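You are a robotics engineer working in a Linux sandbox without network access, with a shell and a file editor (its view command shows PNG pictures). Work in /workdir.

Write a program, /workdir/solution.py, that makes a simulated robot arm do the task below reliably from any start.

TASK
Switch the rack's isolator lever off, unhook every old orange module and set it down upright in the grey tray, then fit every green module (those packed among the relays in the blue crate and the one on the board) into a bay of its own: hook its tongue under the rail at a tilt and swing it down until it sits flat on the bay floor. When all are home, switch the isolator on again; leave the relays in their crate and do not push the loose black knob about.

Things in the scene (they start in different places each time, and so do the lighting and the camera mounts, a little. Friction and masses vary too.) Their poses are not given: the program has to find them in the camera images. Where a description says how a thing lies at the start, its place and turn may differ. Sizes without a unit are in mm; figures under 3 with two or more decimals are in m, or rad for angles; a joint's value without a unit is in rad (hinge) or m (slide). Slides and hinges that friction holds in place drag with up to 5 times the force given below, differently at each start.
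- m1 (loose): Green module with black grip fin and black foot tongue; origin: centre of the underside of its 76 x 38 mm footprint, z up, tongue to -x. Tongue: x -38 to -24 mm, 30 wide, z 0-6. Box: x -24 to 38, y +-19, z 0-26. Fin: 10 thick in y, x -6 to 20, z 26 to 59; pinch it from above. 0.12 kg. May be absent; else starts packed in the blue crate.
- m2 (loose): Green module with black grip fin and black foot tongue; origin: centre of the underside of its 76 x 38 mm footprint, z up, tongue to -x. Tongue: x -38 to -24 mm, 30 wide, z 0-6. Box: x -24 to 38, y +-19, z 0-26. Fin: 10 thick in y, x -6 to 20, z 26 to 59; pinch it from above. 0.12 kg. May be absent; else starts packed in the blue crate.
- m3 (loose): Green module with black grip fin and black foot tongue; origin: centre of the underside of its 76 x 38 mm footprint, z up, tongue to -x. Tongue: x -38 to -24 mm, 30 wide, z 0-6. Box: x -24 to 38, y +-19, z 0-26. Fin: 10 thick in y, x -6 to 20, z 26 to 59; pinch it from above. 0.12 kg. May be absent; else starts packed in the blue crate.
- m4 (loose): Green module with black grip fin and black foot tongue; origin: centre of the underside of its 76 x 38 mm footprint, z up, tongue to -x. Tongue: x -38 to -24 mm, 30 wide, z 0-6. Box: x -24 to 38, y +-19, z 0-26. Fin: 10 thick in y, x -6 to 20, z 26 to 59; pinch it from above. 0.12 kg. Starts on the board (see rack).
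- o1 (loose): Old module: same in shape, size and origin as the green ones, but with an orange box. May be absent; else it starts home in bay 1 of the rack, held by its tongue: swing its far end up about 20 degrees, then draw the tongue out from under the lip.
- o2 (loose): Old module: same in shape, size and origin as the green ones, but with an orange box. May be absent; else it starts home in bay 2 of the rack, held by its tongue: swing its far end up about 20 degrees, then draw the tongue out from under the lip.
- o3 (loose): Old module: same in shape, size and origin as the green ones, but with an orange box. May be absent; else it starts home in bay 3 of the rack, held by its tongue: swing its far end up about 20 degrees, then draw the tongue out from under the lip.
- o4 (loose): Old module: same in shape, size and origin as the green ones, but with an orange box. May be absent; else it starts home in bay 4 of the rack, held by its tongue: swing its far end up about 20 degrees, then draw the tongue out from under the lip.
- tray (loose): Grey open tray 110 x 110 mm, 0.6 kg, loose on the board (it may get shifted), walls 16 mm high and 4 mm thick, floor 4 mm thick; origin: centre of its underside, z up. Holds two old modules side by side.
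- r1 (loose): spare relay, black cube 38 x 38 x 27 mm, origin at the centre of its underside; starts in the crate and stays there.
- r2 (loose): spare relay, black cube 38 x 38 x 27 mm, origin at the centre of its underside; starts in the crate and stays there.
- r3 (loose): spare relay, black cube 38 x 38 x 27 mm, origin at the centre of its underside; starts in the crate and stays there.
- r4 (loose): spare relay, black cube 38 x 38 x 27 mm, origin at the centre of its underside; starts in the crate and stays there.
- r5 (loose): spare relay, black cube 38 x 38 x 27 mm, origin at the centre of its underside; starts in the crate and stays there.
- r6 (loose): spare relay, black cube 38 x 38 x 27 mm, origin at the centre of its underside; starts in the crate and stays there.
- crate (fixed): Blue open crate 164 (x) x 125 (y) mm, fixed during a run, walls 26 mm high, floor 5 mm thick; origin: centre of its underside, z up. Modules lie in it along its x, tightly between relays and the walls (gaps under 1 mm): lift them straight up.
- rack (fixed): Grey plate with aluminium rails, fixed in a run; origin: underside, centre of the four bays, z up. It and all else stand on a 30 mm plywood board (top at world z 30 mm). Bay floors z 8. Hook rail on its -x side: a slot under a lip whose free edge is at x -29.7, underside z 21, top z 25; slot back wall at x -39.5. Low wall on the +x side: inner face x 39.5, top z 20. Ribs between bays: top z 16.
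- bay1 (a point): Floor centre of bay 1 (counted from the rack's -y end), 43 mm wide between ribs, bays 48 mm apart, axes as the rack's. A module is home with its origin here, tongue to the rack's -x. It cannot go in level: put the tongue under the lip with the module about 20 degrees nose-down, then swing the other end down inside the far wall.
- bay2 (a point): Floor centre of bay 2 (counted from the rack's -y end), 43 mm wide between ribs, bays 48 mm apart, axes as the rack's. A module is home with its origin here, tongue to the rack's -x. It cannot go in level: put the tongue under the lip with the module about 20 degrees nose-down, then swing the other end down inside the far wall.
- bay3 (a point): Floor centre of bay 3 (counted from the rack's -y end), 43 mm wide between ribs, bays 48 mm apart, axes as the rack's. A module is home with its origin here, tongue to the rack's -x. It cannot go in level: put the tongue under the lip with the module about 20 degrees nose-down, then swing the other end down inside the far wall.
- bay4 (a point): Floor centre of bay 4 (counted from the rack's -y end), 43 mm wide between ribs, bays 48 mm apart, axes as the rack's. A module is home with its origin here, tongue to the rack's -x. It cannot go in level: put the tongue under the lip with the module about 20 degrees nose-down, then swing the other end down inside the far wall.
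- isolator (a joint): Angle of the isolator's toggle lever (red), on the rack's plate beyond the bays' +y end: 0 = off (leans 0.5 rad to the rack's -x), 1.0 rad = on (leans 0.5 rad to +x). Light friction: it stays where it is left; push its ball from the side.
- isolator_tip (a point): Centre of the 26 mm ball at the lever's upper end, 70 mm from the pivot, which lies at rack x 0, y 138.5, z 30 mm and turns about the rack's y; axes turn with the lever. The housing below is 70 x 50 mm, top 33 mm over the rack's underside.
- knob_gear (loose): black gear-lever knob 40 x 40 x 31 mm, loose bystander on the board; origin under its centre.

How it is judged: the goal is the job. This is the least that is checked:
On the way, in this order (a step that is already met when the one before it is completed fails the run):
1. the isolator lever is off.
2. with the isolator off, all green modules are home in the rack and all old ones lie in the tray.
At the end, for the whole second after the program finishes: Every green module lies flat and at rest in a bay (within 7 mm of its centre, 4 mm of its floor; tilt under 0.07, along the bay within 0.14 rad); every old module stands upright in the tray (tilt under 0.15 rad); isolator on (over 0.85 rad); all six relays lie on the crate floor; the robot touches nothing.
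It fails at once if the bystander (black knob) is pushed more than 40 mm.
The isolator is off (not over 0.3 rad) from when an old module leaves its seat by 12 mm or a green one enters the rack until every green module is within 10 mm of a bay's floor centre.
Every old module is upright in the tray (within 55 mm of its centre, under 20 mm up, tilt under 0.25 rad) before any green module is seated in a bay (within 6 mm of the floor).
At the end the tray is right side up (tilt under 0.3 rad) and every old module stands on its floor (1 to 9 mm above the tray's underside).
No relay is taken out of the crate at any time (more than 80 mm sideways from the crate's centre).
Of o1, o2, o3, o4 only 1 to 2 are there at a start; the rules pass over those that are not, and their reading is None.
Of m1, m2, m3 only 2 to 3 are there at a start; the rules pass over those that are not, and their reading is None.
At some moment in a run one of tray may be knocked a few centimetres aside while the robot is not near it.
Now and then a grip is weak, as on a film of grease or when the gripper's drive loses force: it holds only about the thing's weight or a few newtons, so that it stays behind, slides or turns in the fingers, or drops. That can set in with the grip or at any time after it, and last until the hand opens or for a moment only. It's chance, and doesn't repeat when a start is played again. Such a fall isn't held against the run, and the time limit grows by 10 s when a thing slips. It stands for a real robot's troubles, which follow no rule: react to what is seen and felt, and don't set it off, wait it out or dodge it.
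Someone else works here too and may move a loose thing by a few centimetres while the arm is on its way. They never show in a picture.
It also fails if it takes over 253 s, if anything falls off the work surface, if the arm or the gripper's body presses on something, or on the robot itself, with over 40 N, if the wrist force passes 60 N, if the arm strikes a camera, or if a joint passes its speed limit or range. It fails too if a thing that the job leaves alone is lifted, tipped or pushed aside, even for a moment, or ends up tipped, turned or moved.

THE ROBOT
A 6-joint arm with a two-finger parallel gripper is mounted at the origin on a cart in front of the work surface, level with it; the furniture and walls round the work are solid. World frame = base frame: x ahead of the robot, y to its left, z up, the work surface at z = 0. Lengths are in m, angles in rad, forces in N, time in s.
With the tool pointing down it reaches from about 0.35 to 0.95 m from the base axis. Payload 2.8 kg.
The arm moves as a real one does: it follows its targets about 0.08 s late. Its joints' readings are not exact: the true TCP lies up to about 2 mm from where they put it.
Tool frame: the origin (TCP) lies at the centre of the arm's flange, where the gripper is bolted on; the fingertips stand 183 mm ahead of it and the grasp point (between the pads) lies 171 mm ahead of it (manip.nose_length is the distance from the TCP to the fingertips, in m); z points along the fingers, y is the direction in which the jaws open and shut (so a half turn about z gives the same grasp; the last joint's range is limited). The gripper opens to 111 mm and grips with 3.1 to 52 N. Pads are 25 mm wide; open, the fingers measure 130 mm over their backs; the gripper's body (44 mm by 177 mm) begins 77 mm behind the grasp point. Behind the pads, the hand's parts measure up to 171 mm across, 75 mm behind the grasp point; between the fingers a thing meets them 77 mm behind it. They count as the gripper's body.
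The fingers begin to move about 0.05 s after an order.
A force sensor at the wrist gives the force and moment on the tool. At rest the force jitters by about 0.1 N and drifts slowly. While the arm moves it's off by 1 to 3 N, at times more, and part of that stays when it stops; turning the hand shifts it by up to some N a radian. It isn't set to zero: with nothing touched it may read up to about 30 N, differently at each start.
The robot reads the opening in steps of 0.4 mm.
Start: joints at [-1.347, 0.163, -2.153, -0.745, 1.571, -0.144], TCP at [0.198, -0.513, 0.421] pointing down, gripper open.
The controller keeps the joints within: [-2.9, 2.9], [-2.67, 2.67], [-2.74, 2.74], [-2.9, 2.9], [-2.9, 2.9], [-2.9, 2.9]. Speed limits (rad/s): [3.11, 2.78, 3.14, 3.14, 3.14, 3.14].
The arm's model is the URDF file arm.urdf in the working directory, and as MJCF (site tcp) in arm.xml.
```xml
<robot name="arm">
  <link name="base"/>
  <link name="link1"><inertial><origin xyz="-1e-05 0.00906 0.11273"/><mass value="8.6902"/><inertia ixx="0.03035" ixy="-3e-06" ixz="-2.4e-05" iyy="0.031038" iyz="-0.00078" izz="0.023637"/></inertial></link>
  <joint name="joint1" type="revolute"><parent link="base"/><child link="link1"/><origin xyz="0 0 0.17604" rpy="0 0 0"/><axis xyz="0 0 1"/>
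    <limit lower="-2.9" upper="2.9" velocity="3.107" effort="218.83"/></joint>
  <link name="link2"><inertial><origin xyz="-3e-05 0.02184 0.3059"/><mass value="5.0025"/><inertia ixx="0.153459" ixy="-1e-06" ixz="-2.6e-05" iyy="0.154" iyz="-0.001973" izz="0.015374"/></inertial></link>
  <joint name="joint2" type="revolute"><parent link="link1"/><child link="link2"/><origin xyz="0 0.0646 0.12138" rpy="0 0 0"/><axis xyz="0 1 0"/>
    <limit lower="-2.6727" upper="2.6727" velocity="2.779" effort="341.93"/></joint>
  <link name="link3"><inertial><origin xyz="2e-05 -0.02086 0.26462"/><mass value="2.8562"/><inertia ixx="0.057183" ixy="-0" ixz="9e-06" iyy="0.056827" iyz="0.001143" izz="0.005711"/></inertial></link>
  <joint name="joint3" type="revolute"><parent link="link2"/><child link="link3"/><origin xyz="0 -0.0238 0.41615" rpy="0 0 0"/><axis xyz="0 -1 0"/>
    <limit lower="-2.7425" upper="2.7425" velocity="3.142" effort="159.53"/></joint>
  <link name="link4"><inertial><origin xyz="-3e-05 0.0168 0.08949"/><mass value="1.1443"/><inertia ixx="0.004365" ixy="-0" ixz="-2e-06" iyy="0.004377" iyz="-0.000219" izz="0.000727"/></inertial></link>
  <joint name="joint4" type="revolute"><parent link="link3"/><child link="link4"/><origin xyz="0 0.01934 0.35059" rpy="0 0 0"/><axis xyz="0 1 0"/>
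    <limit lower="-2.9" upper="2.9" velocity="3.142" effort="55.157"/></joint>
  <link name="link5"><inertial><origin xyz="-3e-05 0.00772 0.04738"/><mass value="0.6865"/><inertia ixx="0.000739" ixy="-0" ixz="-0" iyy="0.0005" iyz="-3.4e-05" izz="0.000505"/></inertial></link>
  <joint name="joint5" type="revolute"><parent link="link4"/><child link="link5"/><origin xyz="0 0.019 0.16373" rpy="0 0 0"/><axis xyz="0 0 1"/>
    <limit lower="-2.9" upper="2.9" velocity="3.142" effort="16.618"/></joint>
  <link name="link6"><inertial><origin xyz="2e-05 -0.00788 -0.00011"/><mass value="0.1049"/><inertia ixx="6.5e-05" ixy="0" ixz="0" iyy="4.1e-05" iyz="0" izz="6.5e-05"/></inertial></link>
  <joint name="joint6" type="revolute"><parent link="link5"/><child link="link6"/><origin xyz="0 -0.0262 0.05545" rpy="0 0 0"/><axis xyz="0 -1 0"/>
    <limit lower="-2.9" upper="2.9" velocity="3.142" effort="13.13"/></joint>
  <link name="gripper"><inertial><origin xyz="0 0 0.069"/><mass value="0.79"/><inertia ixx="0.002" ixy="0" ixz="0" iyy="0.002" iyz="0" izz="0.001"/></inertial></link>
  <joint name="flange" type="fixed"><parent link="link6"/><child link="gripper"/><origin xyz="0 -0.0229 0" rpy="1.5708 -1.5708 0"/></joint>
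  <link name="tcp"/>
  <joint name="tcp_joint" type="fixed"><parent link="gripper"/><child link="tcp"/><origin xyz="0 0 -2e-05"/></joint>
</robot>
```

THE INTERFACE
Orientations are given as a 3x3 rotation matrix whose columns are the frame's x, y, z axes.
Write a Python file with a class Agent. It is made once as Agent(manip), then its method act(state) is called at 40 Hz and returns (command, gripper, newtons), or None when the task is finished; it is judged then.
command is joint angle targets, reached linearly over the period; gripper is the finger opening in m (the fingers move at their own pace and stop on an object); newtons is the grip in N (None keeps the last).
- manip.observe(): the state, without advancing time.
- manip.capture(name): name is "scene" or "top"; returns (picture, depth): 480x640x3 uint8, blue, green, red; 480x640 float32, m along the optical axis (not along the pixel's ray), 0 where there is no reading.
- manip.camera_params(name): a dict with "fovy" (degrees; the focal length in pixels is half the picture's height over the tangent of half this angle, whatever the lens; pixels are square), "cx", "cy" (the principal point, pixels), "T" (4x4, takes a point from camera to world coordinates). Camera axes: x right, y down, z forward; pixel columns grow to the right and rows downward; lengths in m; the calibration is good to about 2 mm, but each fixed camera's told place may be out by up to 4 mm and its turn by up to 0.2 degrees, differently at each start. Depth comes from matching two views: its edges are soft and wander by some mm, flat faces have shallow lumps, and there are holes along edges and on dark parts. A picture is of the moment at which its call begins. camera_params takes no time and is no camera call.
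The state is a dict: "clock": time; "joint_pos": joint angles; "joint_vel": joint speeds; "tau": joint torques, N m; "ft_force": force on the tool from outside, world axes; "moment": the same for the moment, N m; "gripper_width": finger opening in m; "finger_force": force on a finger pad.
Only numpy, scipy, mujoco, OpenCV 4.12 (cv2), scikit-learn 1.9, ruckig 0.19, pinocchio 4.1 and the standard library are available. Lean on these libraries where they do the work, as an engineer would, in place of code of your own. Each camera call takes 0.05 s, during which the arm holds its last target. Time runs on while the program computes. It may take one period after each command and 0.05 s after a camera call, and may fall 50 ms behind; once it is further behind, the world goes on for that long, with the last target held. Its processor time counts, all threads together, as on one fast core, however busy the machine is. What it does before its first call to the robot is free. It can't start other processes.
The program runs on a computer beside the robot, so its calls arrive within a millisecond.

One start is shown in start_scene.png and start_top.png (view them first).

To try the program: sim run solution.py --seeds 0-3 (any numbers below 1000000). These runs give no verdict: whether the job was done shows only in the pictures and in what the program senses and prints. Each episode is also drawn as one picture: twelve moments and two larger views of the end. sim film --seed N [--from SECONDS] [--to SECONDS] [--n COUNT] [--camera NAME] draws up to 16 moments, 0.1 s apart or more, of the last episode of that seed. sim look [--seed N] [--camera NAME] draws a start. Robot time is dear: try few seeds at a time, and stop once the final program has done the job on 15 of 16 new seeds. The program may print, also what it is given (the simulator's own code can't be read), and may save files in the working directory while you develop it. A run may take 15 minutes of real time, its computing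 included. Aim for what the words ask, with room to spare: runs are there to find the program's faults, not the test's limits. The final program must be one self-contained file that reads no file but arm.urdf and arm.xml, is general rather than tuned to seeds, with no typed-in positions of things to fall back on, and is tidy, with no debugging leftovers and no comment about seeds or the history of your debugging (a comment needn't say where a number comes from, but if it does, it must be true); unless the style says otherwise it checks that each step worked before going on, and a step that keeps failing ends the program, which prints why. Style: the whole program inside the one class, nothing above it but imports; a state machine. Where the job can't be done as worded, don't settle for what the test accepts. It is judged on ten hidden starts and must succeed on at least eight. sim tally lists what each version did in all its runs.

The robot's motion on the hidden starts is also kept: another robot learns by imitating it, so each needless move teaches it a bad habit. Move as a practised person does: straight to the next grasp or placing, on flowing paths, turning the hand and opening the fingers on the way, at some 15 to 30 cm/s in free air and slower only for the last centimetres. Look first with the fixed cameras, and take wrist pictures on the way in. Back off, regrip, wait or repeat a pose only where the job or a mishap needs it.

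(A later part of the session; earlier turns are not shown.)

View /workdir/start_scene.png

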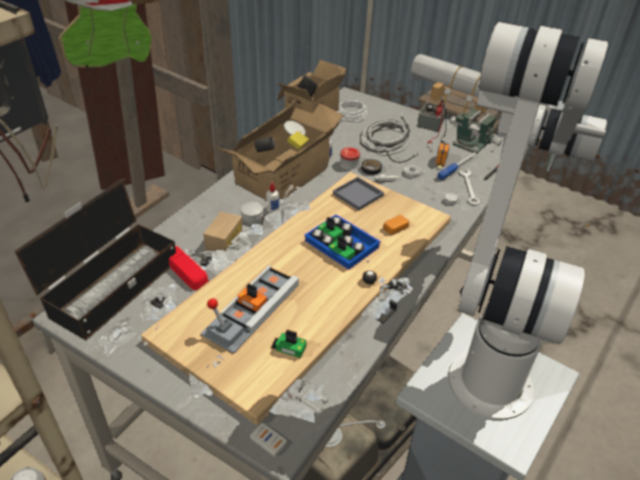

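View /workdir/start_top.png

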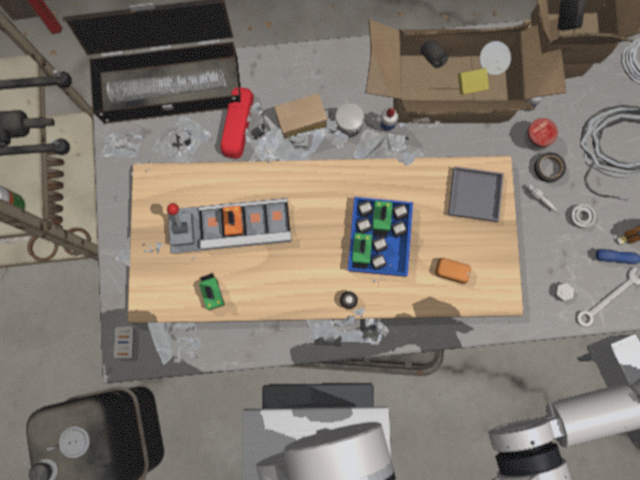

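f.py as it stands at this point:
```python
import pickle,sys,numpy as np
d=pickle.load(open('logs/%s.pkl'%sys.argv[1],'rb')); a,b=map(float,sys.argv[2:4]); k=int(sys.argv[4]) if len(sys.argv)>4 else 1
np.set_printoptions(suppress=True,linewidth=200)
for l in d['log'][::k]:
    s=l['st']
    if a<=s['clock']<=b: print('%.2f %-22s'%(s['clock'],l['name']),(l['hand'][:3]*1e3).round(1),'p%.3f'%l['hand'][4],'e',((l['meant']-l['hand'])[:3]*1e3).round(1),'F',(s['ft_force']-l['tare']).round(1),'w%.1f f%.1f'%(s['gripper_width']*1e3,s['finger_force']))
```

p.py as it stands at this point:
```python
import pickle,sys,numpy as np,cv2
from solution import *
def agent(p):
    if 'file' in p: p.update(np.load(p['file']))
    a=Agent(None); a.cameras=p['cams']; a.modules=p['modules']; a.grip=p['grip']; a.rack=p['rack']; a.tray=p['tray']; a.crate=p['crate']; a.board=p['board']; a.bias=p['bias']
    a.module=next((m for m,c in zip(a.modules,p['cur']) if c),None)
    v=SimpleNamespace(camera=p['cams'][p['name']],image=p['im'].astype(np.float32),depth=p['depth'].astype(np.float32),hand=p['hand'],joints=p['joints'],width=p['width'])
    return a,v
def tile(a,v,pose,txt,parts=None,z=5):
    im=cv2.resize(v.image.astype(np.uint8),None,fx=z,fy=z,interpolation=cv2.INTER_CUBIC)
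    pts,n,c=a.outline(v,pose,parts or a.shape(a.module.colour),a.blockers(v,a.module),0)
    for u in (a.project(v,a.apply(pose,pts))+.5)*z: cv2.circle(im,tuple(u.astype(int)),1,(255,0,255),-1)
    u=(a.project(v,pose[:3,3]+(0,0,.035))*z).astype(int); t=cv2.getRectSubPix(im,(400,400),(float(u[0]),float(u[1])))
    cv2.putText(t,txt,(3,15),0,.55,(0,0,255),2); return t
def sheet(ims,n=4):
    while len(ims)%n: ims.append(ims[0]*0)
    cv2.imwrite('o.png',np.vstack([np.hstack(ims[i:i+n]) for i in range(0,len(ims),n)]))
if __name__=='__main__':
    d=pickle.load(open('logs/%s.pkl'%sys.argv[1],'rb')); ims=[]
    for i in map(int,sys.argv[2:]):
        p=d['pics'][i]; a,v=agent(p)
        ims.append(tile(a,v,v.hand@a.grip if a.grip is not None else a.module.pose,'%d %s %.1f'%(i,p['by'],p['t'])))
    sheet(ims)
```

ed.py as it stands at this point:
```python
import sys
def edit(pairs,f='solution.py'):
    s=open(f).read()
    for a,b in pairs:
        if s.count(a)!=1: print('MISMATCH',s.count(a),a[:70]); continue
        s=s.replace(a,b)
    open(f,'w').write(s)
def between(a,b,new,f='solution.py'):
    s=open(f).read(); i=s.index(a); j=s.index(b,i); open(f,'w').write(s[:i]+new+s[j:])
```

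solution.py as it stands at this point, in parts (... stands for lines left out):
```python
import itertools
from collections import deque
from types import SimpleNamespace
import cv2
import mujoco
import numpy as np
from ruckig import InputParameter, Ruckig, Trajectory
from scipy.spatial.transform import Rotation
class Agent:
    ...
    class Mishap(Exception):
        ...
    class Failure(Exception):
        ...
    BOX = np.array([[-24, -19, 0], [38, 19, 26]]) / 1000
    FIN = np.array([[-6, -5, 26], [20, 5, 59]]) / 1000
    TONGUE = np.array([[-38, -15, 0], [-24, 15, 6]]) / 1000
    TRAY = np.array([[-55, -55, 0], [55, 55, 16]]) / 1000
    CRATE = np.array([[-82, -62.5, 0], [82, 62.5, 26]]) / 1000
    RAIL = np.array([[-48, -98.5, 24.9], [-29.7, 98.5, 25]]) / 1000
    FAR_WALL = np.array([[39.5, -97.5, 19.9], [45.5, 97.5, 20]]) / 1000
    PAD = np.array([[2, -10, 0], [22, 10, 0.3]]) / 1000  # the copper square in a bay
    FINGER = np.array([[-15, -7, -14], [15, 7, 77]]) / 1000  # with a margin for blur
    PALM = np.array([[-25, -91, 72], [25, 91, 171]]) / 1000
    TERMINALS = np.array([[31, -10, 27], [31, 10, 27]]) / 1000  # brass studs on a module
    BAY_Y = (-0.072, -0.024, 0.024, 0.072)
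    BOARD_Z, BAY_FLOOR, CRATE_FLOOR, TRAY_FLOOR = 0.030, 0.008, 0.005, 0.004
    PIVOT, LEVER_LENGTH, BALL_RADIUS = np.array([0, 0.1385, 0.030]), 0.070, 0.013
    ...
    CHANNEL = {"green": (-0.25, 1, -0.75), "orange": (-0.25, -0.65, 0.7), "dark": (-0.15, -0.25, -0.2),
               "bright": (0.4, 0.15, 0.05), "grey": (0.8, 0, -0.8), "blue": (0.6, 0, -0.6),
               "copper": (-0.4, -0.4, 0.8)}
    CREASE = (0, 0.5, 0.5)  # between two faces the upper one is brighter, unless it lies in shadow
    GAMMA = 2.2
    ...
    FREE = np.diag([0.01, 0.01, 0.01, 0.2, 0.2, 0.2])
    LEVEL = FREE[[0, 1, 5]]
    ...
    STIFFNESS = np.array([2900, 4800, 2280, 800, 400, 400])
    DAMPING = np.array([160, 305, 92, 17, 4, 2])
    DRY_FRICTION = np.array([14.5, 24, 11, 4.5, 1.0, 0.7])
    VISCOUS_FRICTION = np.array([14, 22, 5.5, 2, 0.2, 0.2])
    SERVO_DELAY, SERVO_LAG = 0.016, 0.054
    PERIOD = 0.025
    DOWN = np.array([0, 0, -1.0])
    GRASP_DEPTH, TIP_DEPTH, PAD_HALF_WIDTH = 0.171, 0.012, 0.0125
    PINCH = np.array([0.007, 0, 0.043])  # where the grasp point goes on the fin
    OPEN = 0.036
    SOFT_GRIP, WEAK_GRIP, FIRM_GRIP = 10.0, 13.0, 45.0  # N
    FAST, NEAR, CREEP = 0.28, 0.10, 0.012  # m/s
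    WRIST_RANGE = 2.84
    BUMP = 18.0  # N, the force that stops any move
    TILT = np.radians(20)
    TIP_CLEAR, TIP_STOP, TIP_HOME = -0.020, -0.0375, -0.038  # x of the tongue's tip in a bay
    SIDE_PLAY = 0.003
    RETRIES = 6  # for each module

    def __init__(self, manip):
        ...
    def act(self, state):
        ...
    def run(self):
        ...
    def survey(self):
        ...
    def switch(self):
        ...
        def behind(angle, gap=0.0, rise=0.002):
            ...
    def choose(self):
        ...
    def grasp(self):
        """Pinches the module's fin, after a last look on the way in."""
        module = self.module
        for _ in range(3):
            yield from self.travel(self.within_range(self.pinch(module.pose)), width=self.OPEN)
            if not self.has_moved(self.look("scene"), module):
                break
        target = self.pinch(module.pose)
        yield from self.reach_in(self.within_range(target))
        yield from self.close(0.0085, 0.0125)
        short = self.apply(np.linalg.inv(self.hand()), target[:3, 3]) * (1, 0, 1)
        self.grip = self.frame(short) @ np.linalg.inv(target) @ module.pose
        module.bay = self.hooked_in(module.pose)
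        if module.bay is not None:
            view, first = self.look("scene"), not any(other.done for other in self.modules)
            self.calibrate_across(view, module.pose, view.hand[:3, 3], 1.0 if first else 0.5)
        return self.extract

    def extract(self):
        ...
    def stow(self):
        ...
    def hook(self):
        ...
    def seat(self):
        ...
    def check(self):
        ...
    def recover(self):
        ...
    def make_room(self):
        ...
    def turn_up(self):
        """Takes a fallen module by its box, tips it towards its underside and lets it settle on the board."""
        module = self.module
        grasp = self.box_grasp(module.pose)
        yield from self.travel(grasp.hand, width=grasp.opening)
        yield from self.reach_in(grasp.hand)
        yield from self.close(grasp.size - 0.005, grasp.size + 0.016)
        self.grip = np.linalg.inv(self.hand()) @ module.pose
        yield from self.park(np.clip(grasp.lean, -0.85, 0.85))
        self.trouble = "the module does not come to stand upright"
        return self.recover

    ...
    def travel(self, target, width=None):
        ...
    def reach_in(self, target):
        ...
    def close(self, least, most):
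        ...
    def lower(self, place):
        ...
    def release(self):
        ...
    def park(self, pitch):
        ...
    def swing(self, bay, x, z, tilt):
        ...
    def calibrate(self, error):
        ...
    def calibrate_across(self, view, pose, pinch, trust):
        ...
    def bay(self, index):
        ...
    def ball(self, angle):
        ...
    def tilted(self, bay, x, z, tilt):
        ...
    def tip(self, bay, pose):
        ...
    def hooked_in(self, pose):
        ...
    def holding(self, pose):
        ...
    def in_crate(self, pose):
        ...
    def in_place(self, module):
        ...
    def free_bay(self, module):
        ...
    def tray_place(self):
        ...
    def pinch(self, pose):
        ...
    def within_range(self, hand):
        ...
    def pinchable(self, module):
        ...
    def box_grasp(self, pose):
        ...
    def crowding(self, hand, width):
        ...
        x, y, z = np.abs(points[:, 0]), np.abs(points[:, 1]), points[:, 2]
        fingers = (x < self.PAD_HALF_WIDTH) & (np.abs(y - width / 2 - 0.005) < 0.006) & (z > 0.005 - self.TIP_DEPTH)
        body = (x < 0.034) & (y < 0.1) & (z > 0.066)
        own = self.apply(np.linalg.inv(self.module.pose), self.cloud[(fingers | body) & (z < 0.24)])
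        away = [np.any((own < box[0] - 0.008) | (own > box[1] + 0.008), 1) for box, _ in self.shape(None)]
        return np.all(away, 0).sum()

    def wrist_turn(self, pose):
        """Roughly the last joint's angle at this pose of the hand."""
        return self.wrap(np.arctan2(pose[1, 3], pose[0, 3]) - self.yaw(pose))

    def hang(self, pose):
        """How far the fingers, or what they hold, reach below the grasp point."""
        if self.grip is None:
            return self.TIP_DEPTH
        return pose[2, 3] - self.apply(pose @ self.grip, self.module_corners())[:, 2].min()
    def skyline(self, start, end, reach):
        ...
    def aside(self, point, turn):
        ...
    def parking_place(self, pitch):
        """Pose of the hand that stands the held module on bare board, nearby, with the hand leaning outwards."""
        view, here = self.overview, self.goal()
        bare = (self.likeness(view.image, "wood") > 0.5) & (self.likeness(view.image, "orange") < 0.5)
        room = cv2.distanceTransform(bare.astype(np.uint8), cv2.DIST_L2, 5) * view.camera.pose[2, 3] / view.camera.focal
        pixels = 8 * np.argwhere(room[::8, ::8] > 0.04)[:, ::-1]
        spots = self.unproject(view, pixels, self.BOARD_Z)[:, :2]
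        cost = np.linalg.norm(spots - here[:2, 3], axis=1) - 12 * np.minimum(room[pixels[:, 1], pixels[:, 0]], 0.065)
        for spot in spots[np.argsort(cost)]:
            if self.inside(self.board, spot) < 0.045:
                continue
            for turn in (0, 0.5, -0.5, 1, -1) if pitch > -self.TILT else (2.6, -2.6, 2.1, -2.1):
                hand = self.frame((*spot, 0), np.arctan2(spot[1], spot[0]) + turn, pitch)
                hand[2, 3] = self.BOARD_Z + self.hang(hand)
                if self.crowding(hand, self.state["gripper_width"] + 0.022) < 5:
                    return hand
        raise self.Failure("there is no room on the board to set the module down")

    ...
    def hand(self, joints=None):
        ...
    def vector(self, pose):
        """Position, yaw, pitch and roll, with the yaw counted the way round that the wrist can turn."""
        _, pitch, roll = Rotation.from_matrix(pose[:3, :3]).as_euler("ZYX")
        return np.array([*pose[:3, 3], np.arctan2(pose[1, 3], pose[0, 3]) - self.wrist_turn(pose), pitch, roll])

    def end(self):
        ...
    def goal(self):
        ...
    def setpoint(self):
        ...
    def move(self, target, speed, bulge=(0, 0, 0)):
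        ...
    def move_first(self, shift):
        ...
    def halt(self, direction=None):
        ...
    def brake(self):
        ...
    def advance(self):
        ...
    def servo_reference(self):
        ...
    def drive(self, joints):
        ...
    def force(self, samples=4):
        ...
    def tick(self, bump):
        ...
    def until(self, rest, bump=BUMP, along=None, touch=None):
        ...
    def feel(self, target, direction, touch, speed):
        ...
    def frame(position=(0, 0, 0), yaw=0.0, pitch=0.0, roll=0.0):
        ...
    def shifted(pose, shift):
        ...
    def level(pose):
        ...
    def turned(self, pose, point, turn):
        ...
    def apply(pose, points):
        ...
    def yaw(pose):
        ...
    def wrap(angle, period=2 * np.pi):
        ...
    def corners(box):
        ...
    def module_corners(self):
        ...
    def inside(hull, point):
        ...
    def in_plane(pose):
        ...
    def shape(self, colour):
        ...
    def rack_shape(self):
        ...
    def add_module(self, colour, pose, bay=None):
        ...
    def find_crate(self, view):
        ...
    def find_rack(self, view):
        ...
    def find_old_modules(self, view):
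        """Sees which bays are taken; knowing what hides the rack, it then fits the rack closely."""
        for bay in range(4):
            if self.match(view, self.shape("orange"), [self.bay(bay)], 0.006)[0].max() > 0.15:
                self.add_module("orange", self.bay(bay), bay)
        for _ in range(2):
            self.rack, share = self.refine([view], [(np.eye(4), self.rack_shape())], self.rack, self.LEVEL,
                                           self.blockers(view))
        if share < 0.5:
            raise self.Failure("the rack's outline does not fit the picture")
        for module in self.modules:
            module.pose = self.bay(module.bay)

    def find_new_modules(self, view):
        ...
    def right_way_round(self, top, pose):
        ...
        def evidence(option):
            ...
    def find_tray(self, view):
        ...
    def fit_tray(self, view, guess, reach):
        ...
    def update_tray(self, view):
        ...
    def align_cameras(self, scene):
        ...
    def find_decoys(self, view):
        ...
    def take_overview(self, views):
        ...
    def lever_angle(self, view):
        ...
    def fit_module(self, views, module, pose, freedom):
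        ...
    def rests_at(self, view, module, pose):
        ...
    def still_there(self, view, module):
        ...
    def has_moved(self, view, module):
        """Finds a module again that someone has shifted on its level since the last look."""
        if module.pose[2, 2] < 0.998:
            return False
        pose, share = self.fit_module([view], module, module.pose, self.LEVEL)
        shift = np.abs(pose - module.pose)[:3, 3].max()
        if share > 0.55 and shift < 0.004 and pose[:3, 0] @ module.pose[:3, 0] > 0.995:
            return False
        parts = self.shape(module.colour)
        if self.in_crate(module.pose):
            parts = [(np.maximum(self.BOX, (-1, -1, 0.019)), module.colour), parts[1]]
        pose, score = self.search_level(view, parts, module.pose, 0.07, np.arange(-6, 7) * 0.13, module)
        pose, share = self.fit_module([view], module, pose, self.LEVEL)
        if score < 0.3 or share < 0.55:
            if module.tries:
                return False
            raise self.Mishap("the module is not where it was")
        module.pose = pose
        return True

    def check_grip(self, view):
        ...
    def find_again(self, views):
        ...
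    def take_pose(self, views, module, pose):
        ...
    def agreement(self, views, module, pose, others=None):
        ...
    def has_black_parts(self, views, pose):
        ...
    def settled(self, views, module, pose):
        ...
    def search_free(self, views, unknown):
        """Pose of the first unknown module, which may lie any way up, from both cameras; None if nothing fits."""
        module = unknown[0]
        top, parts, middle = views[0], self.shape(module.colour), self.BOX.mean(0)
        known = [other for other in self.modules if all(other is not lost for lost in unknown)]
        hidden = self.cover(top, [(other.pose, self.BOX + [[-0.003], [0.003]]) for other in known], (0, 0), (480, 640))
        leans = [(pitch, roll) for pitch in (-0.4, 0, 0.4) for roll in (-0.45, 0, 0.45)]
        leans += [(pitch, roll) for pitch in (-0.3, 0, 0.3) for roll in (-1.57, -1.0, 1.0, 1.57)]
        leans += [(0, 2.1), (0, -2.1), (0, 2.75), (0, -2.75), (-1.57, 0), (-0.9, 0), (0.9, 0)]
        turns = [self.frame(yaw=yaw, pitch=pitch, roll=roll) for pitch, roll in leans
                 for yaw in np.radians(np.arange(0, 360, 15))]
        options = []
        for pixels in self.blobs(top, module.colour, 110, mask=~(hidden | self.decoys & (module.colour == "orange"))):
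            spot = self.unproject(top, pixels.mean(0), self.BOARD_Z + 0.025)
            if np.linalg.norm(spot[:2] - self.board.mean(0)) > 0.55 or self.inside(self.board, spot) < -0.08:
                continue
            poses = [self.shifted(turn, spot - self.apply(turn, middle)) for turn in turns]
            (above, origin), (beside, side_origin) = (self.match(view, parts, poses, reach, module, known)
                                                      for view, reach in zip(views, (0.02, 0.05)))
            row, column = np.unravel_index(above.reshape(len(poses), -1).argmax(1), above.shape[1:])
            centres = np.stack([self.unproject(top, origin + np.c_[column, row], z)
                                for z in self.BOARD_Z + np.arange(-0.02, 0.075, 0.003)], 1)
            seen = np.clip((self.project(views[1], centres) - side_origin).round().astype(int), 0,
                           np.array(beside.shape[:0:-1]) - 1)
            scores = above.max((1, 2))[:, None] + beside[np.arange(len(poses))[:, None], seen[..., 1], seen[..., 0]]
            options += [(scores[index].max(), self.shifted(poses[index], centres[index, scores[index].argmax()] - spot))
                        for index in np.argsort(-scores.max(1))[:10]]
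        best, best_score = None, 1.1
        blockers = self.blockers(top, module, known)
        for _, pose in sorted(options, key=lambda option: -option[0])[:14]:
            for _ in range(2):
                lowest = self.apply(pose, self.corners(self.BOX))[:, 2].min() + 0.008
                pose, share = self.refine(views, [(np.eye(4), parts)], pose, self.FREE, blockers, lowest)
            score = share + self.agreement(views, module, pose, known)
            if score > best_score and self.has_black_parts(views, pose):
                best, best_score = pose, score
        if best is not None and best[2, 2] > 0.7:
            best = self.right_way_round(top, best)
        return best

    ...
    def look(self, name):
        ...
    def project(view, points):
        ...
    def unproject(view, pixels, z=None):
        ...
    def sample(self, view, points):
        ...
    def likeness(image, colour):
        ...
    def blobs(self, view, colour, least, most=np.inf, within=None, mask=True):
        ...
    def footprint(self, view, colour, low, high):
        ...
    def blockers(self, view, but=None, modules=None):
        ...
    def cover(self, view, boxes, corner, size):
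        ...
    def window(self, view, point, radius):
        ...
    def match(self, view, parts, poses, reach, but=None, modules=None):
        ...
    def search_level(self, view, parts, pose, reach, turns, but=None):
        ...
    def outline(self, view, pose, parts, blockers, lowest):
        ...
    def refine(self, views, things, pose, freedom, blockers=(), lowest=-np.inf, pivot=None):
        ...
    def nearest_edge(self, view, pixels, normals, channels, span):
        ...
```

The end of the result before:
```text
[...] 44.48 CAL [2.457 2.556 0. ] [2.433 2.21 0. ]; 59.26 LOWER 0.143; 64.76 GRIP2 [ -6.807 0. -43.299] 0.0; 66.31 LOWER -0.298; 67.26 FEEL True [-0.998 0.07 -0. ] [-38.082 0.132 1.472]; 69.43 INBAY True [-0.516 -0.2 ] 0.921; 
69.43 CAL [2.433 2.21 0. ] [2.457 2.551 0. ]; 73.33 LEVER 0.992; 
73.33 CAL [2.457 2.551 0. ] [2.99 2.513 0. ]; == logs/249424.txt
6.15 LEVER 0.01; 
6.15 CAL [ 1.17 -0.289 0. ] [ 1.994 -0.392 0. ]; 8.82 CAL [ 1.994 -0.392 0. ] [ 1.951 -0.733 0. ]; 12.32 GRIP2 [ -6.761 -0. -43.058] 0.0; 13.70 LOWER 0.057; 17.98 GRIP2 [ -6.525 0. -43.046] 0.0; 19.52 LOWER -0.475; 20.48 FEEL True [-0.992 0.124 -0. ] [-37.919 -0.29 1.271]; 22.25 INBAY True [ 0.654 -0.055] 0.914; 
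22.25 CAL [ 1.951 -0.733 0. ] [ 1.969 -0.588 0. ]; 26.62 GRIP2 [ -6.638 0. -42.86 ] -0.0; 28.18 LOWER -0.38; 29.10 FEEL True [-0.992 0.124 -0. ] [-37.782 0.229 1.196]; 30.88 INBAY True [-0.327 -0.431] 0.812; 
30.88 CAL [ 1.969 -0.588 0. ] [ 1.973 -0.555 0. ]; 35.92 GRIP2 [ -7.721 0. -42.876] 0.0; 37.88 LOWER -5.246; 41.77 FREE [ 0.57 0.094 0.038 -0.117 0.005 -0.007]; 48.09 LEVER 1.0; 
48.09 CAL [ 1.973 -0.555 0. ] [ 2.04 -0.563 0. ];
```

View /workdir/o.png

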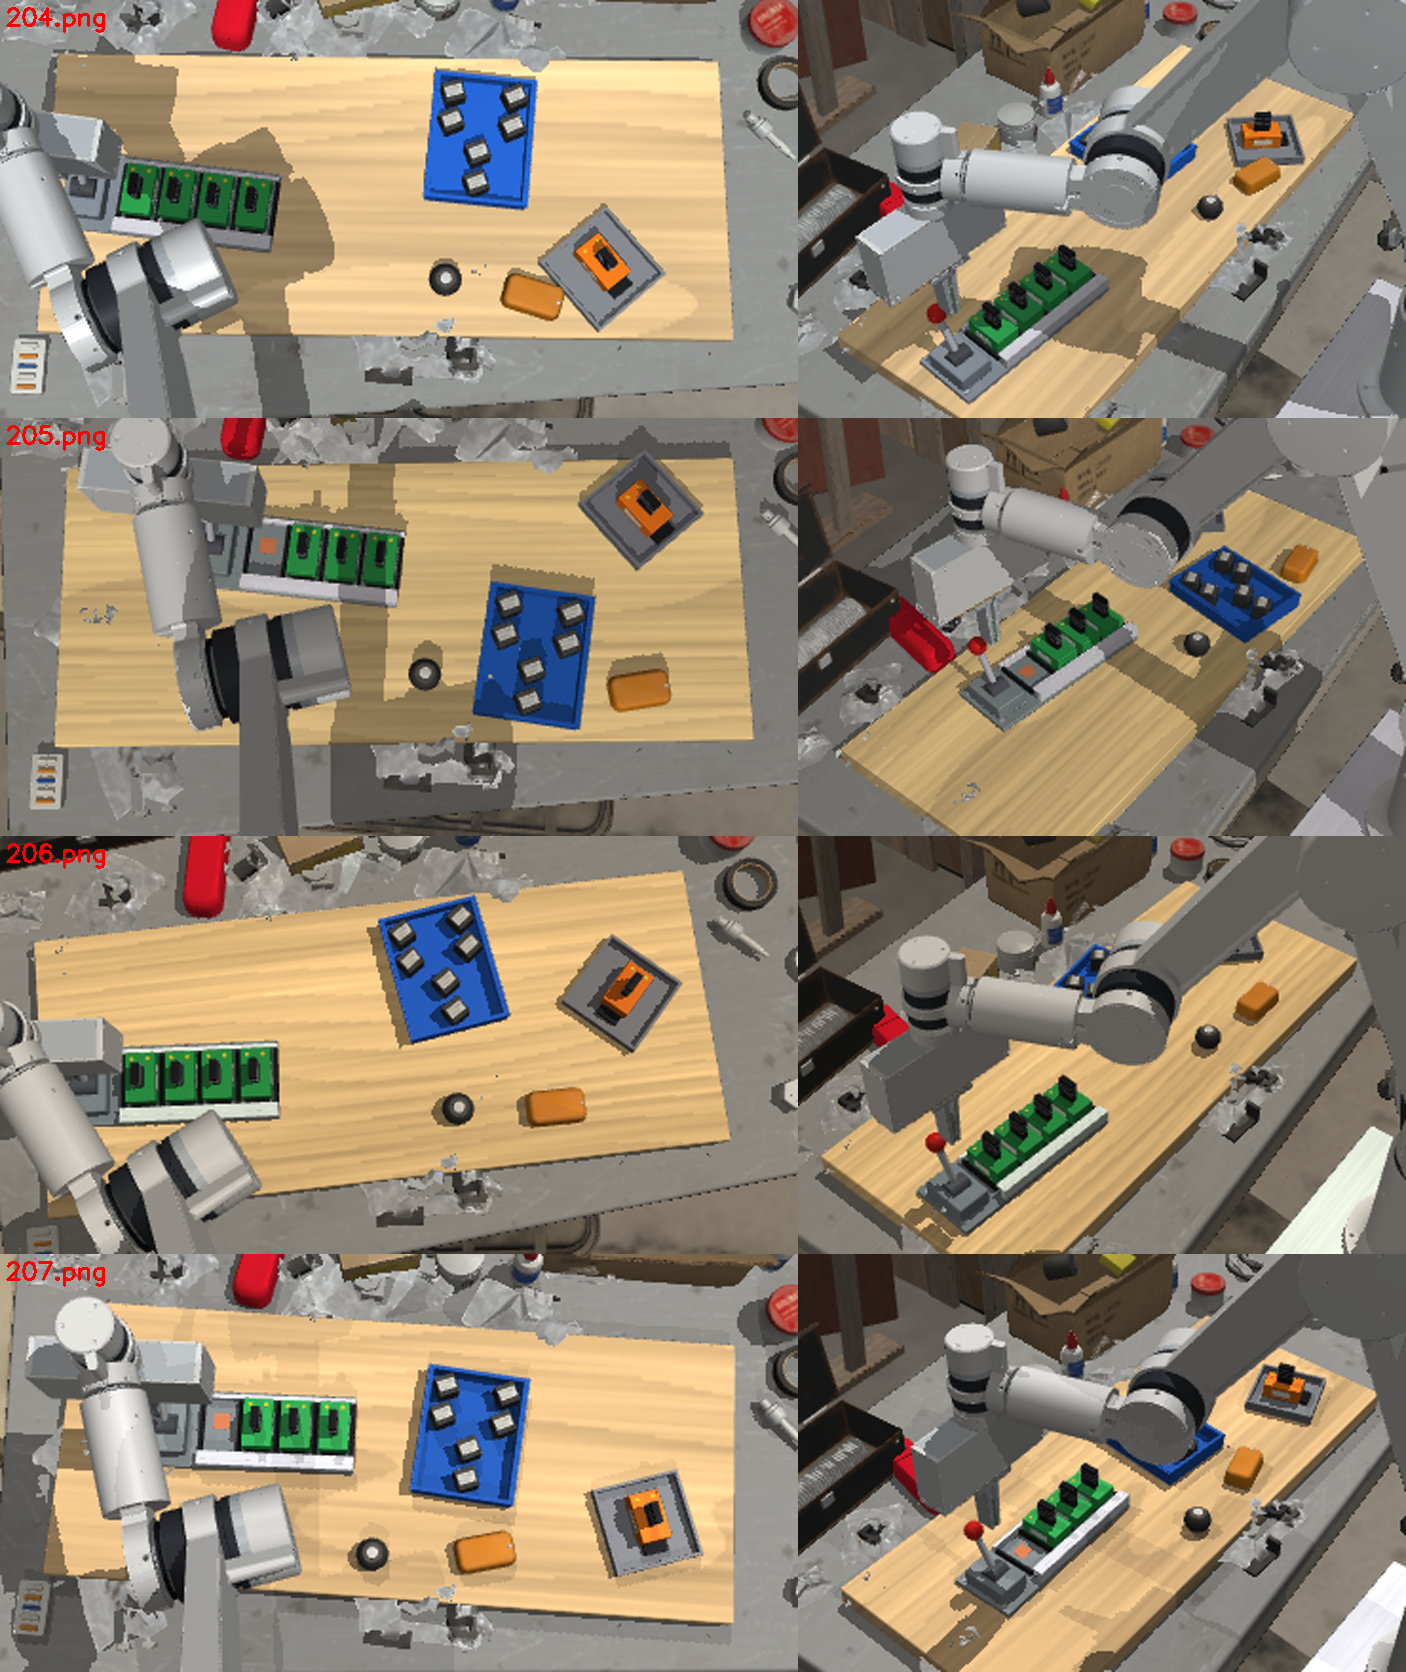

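```bash
cd /workdir && awk '$1>45 && $1<64' logs/258094.txt | cut -c1-130; python f.py 258094 50.2 52.6 4;  python - <<'E'
import pickle,numpy as np
from p import *
d=pickle.load(open('logs/258094.pkl','rb'))
for i,p in enumerate(d['pics']):
    if p['t']>45 and p['by']=='grasp':
        a,v=agent(p); print(i,round(p['t'],1),a.vector(a.module.pose).round(3),a.wrist_turn(a.module.pose),np.round(p['joints'],2))
E
python f.py 249424 35.5 39.4 4
```

```text
46.28 LOOK 18 scene grasp
46.28   refine has_moved d [-0.6 -0.4 -0. ] [0.    0.    0.136] share 0.176
46.28   search green [-3.5 12.6  0. ] 0.426
46.28   refine has_moved d [ 5.5 -2.4  0. ] [0.    0.    0.212] share 0.611
49.63 LOOK 19 scene grasp
49.63   refine has_moved d [ 1.2 -3.9  0. ] [0.    0.    0.259] share 0.863
49.63   search green [ 4.1 -1.2  0. ] 0.431
49.63   refine has_moved d [ 5.2 -4.1  0. ] [0.    0.    0.261] share 0.878
49.71 LOOK 20 scene grasp
49.71   refine has_moved d [0.2 0.  0. ] [0.    0.    0.003] share 0.887
53.51 LOOK 21 scene recover
53.51   refine rests_at d [1.  0.  0.2] [-0.    -0.025 -0.   ] share 0.902
53.51   refine rests_at d [-0.   0.3  0. ] [ 0.  0. -0.] share 0.902
53.58    crowd pinchable 28
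53.58    crowd box_grasp 0
53.58    crowd box_grasp 0
53.58    crowd box_grasp 0
53.58    crowd box_grasp 0
53.58    crowd box_grasp 25
53.58    crowd box_grasp 44
53.58    crowd box_grasp 0
53.58    crowd box_grasp 0
53.58    crowd box_grasp 0
53.58    crowd box_grasp 0
53.58    crowd box_grasp 25
53.58    crowd box_grasp 44
59.26 FEEL True [ 0.  0. -1.] 
59.26 LOWER 0.143
60.43 LOOK 22 scene recover
60.43   refine rests_at d [-0.7 -0.  -1.8] [0.    0.016 0.   ] share 0.891
60.43   refine rests_at d [1.2 1.2 0. ] [-0. -0. -0.] share 0.873
60.51    crowd pinchable 0
61.58 LOOK 23 scene grasp
61.58   refine has_moved d [0. 0. 0.] [-0.    -0.     0.074] share 0.919
50.26 grasp/reach_in         [448.7  31.9 102.4] p0.001 e [ 0.1  0.4 -0.2] F [-1.6  0.   0.6] w36.1 f0.0
50.36 grasp/reach_in         [448.7  31.9  92.5] p0.000 e [ 0.1  0.4 -0.1] F [ 0.2 -0.8  0.7] w36.1 f0.0
50.46 grasp/reach_in         [448.8  31.9  83.4] p0.000 e [ 0.   0.4 -0. ] F [ 0.7 -0.2 -0.2] w36.1 f0.0
50.56 grasp/close            [448.9  31.9  77. ] p0.001 e [-0.2  0.4 -0.1] F [ 0.  -0.2  0.1] w36.1 f0.0
50.66 grasp/close            [448.8  31.9  73.8] p0.000 e [-0.1  0.4  0.2] F [-0.1  0.   0.3] w31.0 f0.0
50.76 grasp/close            [448.5  31.9  72.9] p-0.001 e [0.2 0.3 0.3] F [-0.   1.3  1.3] w19.9 f2.8
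50.86 grasp/close            [448.5  31.9  72.9] p-0.001 e [0.2 0.3 0.1] F [-0.3 -0.4  0.7] w18.8 f10.0
50.96 grasp/close            [448.5  31.9  72.9] p-0.001 e [0.2 0.3 0.1] F [-0.1 -0.3  0. ] w18.8 f10.0
51.06 grasp/close            [448.8  31.9  73.1] p0.000 e [-0.   0.4 -0.1] F [-0.2 -0.7 -0.5] w18.8 f10.0
51.16 grasp/close            [448.8  31.9  73.1] p0.000 e [-0.   0.4 -0.1] F [-0.1 -0.5 -0.4] w18.8 f10.0
51.26 grasp/close            [448.8  31.9  73.1] p0.000 e [-0.1  0.4 -0.1] F [-0.2 -0.2 -0.5] w18.8 f10.0
51.36 grasp/close            [448.8  31.9  73.1] p0.000 e [-0.   0.4 -0.1] F [-0.1 -0.6 -0.4] w18.8 f10.0
51.46 grasp/close            [448.8  31.9  73.1] p0.000 e [-0.   0.4 -0.1] F [-0.1 -0.8 -0.3] w18.8 f10.0
51.56 grasp/close            [448.8  31.9  73.1] p0.000 e [-0.   0.4 -0.1] F [ 0.  -0.7 -0.5] w18.8 f10.0
51.66 grasp/close            [448.8  31.9  73.1] p0.000 e [-0.1  0.4 -0.1] F [-0.1 -0.6 -0.4] w18.8 f10.0
51.76 grasp/close            [448.8  31.9  73.1] p0.000 e [-0.   0.4 -0.1] F [-0.3 -0.5 -0.3] w18.8 f10.0
51.86 grasp/close            [448.8  31.9  73.1] p0.000 e [-0.   0.4 -0.1] F [-0.2 -0.6 -0.3] w18.8 f10.0
51.96 grasp/close            [448.8  31.9  73.1] p0.000 e [-0.   0.4 -0.1] F [-0.  -0.6 -0.5] w18.8 f10.0
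52.06 grasp/close            [448.8  31.9  73.1] p0.000 e [-0.   0.4 -0.1] F [-0.3 -0.6 -0.3] w18.8 f10.0
52.16 grasp/close            [448.8  31.9  73.1] p0.000 e [-0.   0.4 -0.1] F [-0.2 -0.5 -0.5] w18.8 f10.0
52.26 grasp/close            [448.8  31.9  73.1] p0.000 e [-0.1  0.4 -0.1] F [-0.3 -0.4 -0.5] w18.8 f10.0
52.36 grasp/close            [448.8  31.9  73.1] p0.000 e [-0.1  0.4 -0.1] F [-0.3 -0.5 -0.5] w18.8 f10.0
52.46 grasp/close            [448.8  31.9  73.1] p0.000 e [-0.1  0.4 -0.1] F [-0.1 -0.6 -0.5] w18.8 f10.0
52.56 recover/release        [448.8  31.9  73.1] p0.000 e [-0.   0.4 -0.1] F [ 0.  -0.6 -0.5] w18.8 f10.0
18 46.3 [ 0.463  0.011  0.03  -3.063  0.     0.   ] 3.0876148477288705 [-0.13  0.34 -2.52 -1.3   1.57  2.53]
19 49.6 [0.456 0.028 0.03  2.912 0.    0.   ] -2.8500382400744253 [-0.11  0.37 -2.55 -1.35  1.57 -2.82]
20 49.7 [0.456 0.032 0.03  3.174 0.    0.   ] -3.102365536562605 [-0.11  0.37 -2.55 -1.35  1.57 -2.86]
23 61.6 [ 0.571  0.02   0.03   1.618  0.    -0.   ] -1.5837086913421776 [-0.09  0.5  -2.2  -1.13  1.57 -1.52]
35.55 hook/travel            [537.3  68.8 155.8] p-0.057 e [ 0.2  0.7 -0.2] F [ 0.6 -1.  -0.8] w9.7 f28.0
35.65 hook/travel            [549.4  74.  155.8] p-0.064 e [ 0.2  0.9 -0.2] F [ 0.4  0.6 -1.4] w9.7 f28.0
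35.75 hook/travel            [561.4  79.4 155.8] p-0.071 e [ 0.2  0.8 -0.2] F [ 0.9 -0.9 -1.6] w9.7 f28.0
35.85 hook/travel            [572.8  84.4 155.9] p-0.077 e [ 0.1  0.8 -0.3] F [ 0.6 -0.2  0.6] w9.7 f28.0
36.00 hook/lower/lower       [584.6  89.6 155.7] p-0.084 e [-0.4  0.6 -0. ] F [ 0.4  0.8 -1.1] w9.7 f28.0
36.10 hook/lower/lower       [587.1  91.  154.9] p-0.086 e [1.  0.9 0.4] F [-0.3 -0.2 -0.6] w9.7 f28.0
36.20 hook/lower/lower       [589.5  92.3 152.6] p-0.105 e [0.  0.7 0.1] F [ 0.6  0.1 -0.5] w9.7 f28.0
36.30 hook/lower/lower       [588.6  92.8 145.7] p-0.150 e [-0.5  0.7 -0.3] F [-0.1 -1.  -1.1] w9.7 f28.0
36.40 hook/lower/lower       [586.1  93.1 136.5] p-0.218 e [-0.8  0.8 -1.8] F [ 0.9 -0.3 -1.9] w9.7 f28.0
36.50 hook/lower/lower       [583.2  93.5 127.2] p-0.286 e [-1.   0.8 -3. ] F [-0.6  0.3 -1.1] w9.7 f28.0
36.60 hook/lower/lower       [580.7  93.8 120.1] p-0.332 e [-1.   0.8 -3. ] F [-1.2 -0.  -0.5] w9.7 f28.0
36.70 hook/lower/lower       [579.3  94.1 113.3] p-0.346 e [-0.6  0.6 -0.3] F [-0.7  0.5 -0.5] w9.7 f28.0
36.80 hook/lower/lower       [578.1  94.4 107. ] p-0.346 e [0.3 0.3 1.8] F [-0.3  0.8 -0.3] w9.7 f28.0
36.90 hook/lower/lower       [578.5  94.5 103.7] p-0.349 e [-0.1  0.2  0.4] F [-0.7  0.4  0.2] w9.7 f28.0
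37.00 hook/lower/lower/feel/feel [579.2  94.5 101. ] p-0.352 e [-0.8  0.2 -0.9] F [-0.4  1.1 -0.1] w9.7 f28.0
37.10 hook/lower/lower/feel/feel [578.9  94.5  98.4] p-0.351 e [-0.6  0.2 -0.3] F [-0.2  0.4  0. ] w9.7 f28.0
37.20 hook/lower/lower/feel/feel [578.7  94.5  96.3] p-0.349 e [-0.3  0.2  0.4] F [-0.2  0.4  0. ] w9.7 f28.0
37.30 hook/lower/lower/feel/feel [578.7  94.5  95.3] p-0.350 e [-0.4  0.2  0.2] F [-0.5  0.8 -0. ] w9.7 f28.0
37.40 hook/lower/lower/feel/feel [578.8  94.5  94.3] p-0.350 e [-0.4  0.2  0. ] F [-0.4  0.2  0.2] w9.7 f28.0
37.50 hook/lower/lower/feel/feel [578.9  94.5  93.2] p-0.350 e [-0.5  0.2 -0.1] F [-0.3  0.1  1. ] w9.7 f28.0
37.60 hook/lower/lower/feel/feel [578.9  94.5  91.9] p-0.350 e [-0.5  0.2 -0. ] F [-0.2  0.6  0.7] w9.7 f28.0
37.70 hook/lower/lower/feel/feel [578.8  94.5  90.7] p-0.350 e [-0.5  0.2 -0. ] F [-0.2  0.3  0.9] w9.7 f28.0
37.80 hook/lower/lower/feel/feel [578.8  94.5  89.5] p-0.350 e [-0.5  0.2 -0. ] F [0.4 0.6 0.4] w9.7 f28.0
37.90 seat                   [578.9  94.5  88.5] p-0.351 e [-0.5  0.2 -0.2] F [-0.3  0.6  3.9] w9.7 f28.0
38.00 seat                   [578.4  94.5  88.5] p-0.350 e [-0.2  0.2  0.8] F [0.5 0.2 1.8] w9.7 f28.0
38.10 seat                   [576.3  95.1  89.2] p-0.348 e [ 0.5 -0.2  0.3] F [-0.1  0.8 -0.2] w9.7 f28.0
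38.20 seat                   [573.   95.7  89.8] p-0.349 e [ 0.5 -0.4 -0.2] F [-0.4  1.4 -0.1] w9.7 f28.0
38.30 seat                   [569.   96.1  90.1] p-0.350 e [ 0.4 -0.3 -0.4] F [-0.1  0.2 -0.6] w9.7 f28.0
38.40 seat/feel/feel         [566.2  96.4  90.3] p-0.350 e [ 0.1 -0.2 -0.4] F [1.1 0.9 2. ] w9.7 f28.0
38.50 seat/feel/feel         [564.7  96.4  90.4] p-0.351 e [-0.   0.  -0.5] F [1.9 1.4 2.5] w9.7 f28.0
38.60 seat/feel/feel         [563.5  96.7  90.5] p-0.351 e [-0.  -0.1 -0.6] F [ 1.8 -0.5  2.5] w9.7 f28.0
38.70 seat/feel/feel         [562.2  96.9  90.2] p-0.350 e [ 0.1 -0.2 -0.3] F [ 2.4 -0.1  3.3] w9.7 f28.0
38.80 seat/feel/feel         [561.   96.9  90.2] p-0.350 e [ 0.  -0.  -0.3] F [2.  0.4 2. ] w9.7 f28.0
38.90 seat/feel/feel         [559.8  97.2  90.3] p-0.350 e [ 0.1 -0.2 -0.4] F [ 1.6 -0.7  2.2] w9.7 f28.0
39.00 seat/feel/feel         [558.7  97.3  90.4] p-0.351 e [ 0.  -0.1 -0.5] F [2.1 0.8 3. ] w9.7 f28.0
39.10 seat/feel/feel         [557.5  97.2  90.1] p-0.350 e [ 0.   0.1 -0.3] F [2.  1.5 2.3] w9.7 f28.0
39.20 seat/feel/feel         [556.2  97.7  90.2] p-0.350 e [ 0.1 -0.2 -0.3] F [ 1.  -0.4  2. ] w9.7 f28.0
39.30 seat/feel/feel         [555.3  97.7  90.3] p-0.350 e [ 0.1 -0.1 -0.4] F [0.9 0.5 3.4] w9.7 f28.0
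39.40 recover/release        [555.3  97.7  90.2] p-0.350 e [-0.2 -0.1 -0.3] F [-0.6  0.5  1. ] w10.8 f0.0
```

```bash
cd /workdir && cp solution.py v12.py && cat > e.py <<'E'
from ed import *
edit([
("    WRIST_RANGE = 2.84\n","    WRIST_RANGE = 2.85\n    ARM_OFFSET = 0.079  # how far the hand lies beside the plane that the first joint points along\n"),
('''    def wrist_turn(self, pose):
        """Roughly the last joint's angle at this pose of the hand."""
        return self.wrap(np.arctan2(pose[1, 3], pose[0, 3]) - self.yaw(pose))
''','''    def bearing(self, point):
        """The first joint's angle with the hand upright over this point."""
        return np.arctan2(point[1], point[0]) - np.arcsin(self.ARM_OFFSET / np.linalg.norm(point[:2]))

    def wrist_turn(self, pose):
        """The last joint's angle at this pose of the hand, roughly so if the hand leans."""
        return self.wrap(self.bearing(pose[:3, 3]) - self.yaw(pose))
'''),
("np.arctan2(pose[1, 3], pose[0, 3]) - self.wrist_turn(pose), pitch","self.bearing(pose[:3, 3]) - self.wrist_turn(pose), pitch"),
("np.arctan2(spot[1], spot[0]) + turn","self.bearing(spot) + turn"),
("""        module = self.module
        for _ in range(3):
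            yield from self.travel(self.within_range(self.pinch(module.pose)), width=self.OPEN)
            if not self.has_moved(self.look("scene"), module):
                break
""","""        module = self.module
        if not module.tries and module.pose[2, 3] < self.BOARD_Z + 0.001:
            self.has_moved(self.look("scene"), module)
        for _ in range(3):
            yield from self.travel(self.within_range(self.pinch(module.pose)), width=self.OPEN)
            moved = self.has_moved(self.look("scene"), module)
            if moved is None and not module.tries:
                raise self.Mishap("the module is not where it was")
            if not moved:
                break
"""),
('''"""Pinches the module's fin, after a last look on the way in."""''','''"""Pinches the module's fin after a last look on the way in; one on the board is looked for first."""'''),
('''"""Finds a module again that someone has shifted on its level since the last look."""''','''"""Follows a module that someone has shifted on its level since the last look; None if it is not seen."""'''),
("""        pose, share = self.fit_module([view], module, pose, self.LEVEL)
        if score < 0.3 or share < 0.55:
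            if module.tries:
                return False
            raise self.Mishap("the module is not where it was")
""","""        for _ in range(2):
            pose, share = self.fit_module([view], module, pose, self.LEVEL)
        if score < 0.3 or share < 0.55:
            return None
"""),
])
E
python e.py; awk 'length>120{print FNR" "length}' solution.py; cat > t2.py <<'E'
from p import *
import glob,os,time
a=Agent(None)
for q in ([-1.347,0.163,-2.153,-0.745,1.571,-0.144],[-0.11,0.37,-2.55,-1.3492,1.571,-2.8]):
    print(a.wrist_turn(a.hand(np.array(q))),q[5])
# the picture taken just before setting off for the board module, against the pose at which it was then gripped
for f in sorted(glob.glob('logs/*.pkl'),key=os.path.getmtime):
    d=pickle.load(open(f,'rb')); P=d['pics']
    for i,p in enumerate(P):
        m=next((m for m,c in zip(p['modules'],p['cur']) if c),None)
        if p['by']=='grasp' and m.colour=='green' and m.pose[2,3]<.031 and not getattr(m,'tries',1) and P[i-1]['by']=='check' and P[i-1]['name']=='scene':
            try: a,v=agent(P[i-1])
            except Exception as e: break
            k=p['cur'].index(True); a.module=m=a.modules[k]; old=m.pose.copy()
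            j=next((q for q in P[i:] if q['by']!='grasp'),None)
            t=time.process_time(); r=a.has_moved(v,m); t=time.process_time()-t
            true=j['modules'][k].pose
            print(f,r,'%.3f s'%t,'before',((old-true)[:2,3]*1e3).round(1),round(a.wrap(a.yaw(old)-a.yaw(true)),2),'after',((m.pose-true)[:2,3]*1e3).round(1),round(a.wrap(a.yaw(m.pose)-a.yaw(true)),2),'j6',round(a.wrist_turn(true),2)); break
E
python t2.py
```

```text
-0.14365565002217995 -0.144
-2.799583935664774 -2.8
logs/272104.pkl False 0.024 s before [1.3 5. ] 0.0 after [1.3 5. ] 0.0 j6 -1.14
logs/269854.pkl False 0.004 s before [-0.2  1. ] 0.0 after [-0.2  1. ] 0.0 j6 0.4
logs/256623.pkl False 0.004 s before [-17.1   8.9] 0.02 after [-17.1   8.9] 0.02 j6 -0.72
logs/272106.pkl True 0.014 s before [ 13.1 -22.6] 0.01 after [-0.1 -0.1] -0.02 j6 -0.03
logs/273884.pkl False 0.004 s before [0. 0.] 0.0 after [0. 0.] 0.0 j6 0.37
logs/247675.pkl False 0.004 s before [0. 0.] 0.0 after [0. 0.] 0.0 j6 -2.84
logs/273927.pkl False 0.004 s before [0. 0.] 0.0 after [0. 0.] 0.0 j6 1.19
logs/256339.pkl False 0.003 s before [0. 0.] 0.0 after [0. 0.] 0.0 j6 0.24
logs/249683.pkl False 0.004 s before [0. 0.] 0.0 after [0. 0.] 0.0 j6 2.38
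logs/271462.pkl False 0.004 s before [0. 0.] 0.0 after [0. 0.] 0.0 j6 -0.84
logs/244010.pkl False 0.004 s before [0. 0.] 0.0 after [0. 0.] 0.0 j6 0.95
logs/247714.pkl False 0.004 s before [0. 0.] 0.0 after [0. 0.] 0.0 j6 1.21
logs/253318.pkl False 0.004 s before [0. 0.] 0.0 after [0. 0.] 0.0 j6 -2.42
logs/240054.pkl False 0.004 s before [0. 0.] 0.0 after [0. 0.] 0.0 j6 -0.82
logs/249424.pkl True 0.014 s before [ 3.6 20.6] -0.03 after [0.  0.1] 0.01 j6 2.39
logs/258094.pkl True 0.015 s before [  7.5 -21.1] 0.05 after [-0.2 -0. ] 0.0 j6 3.01
```

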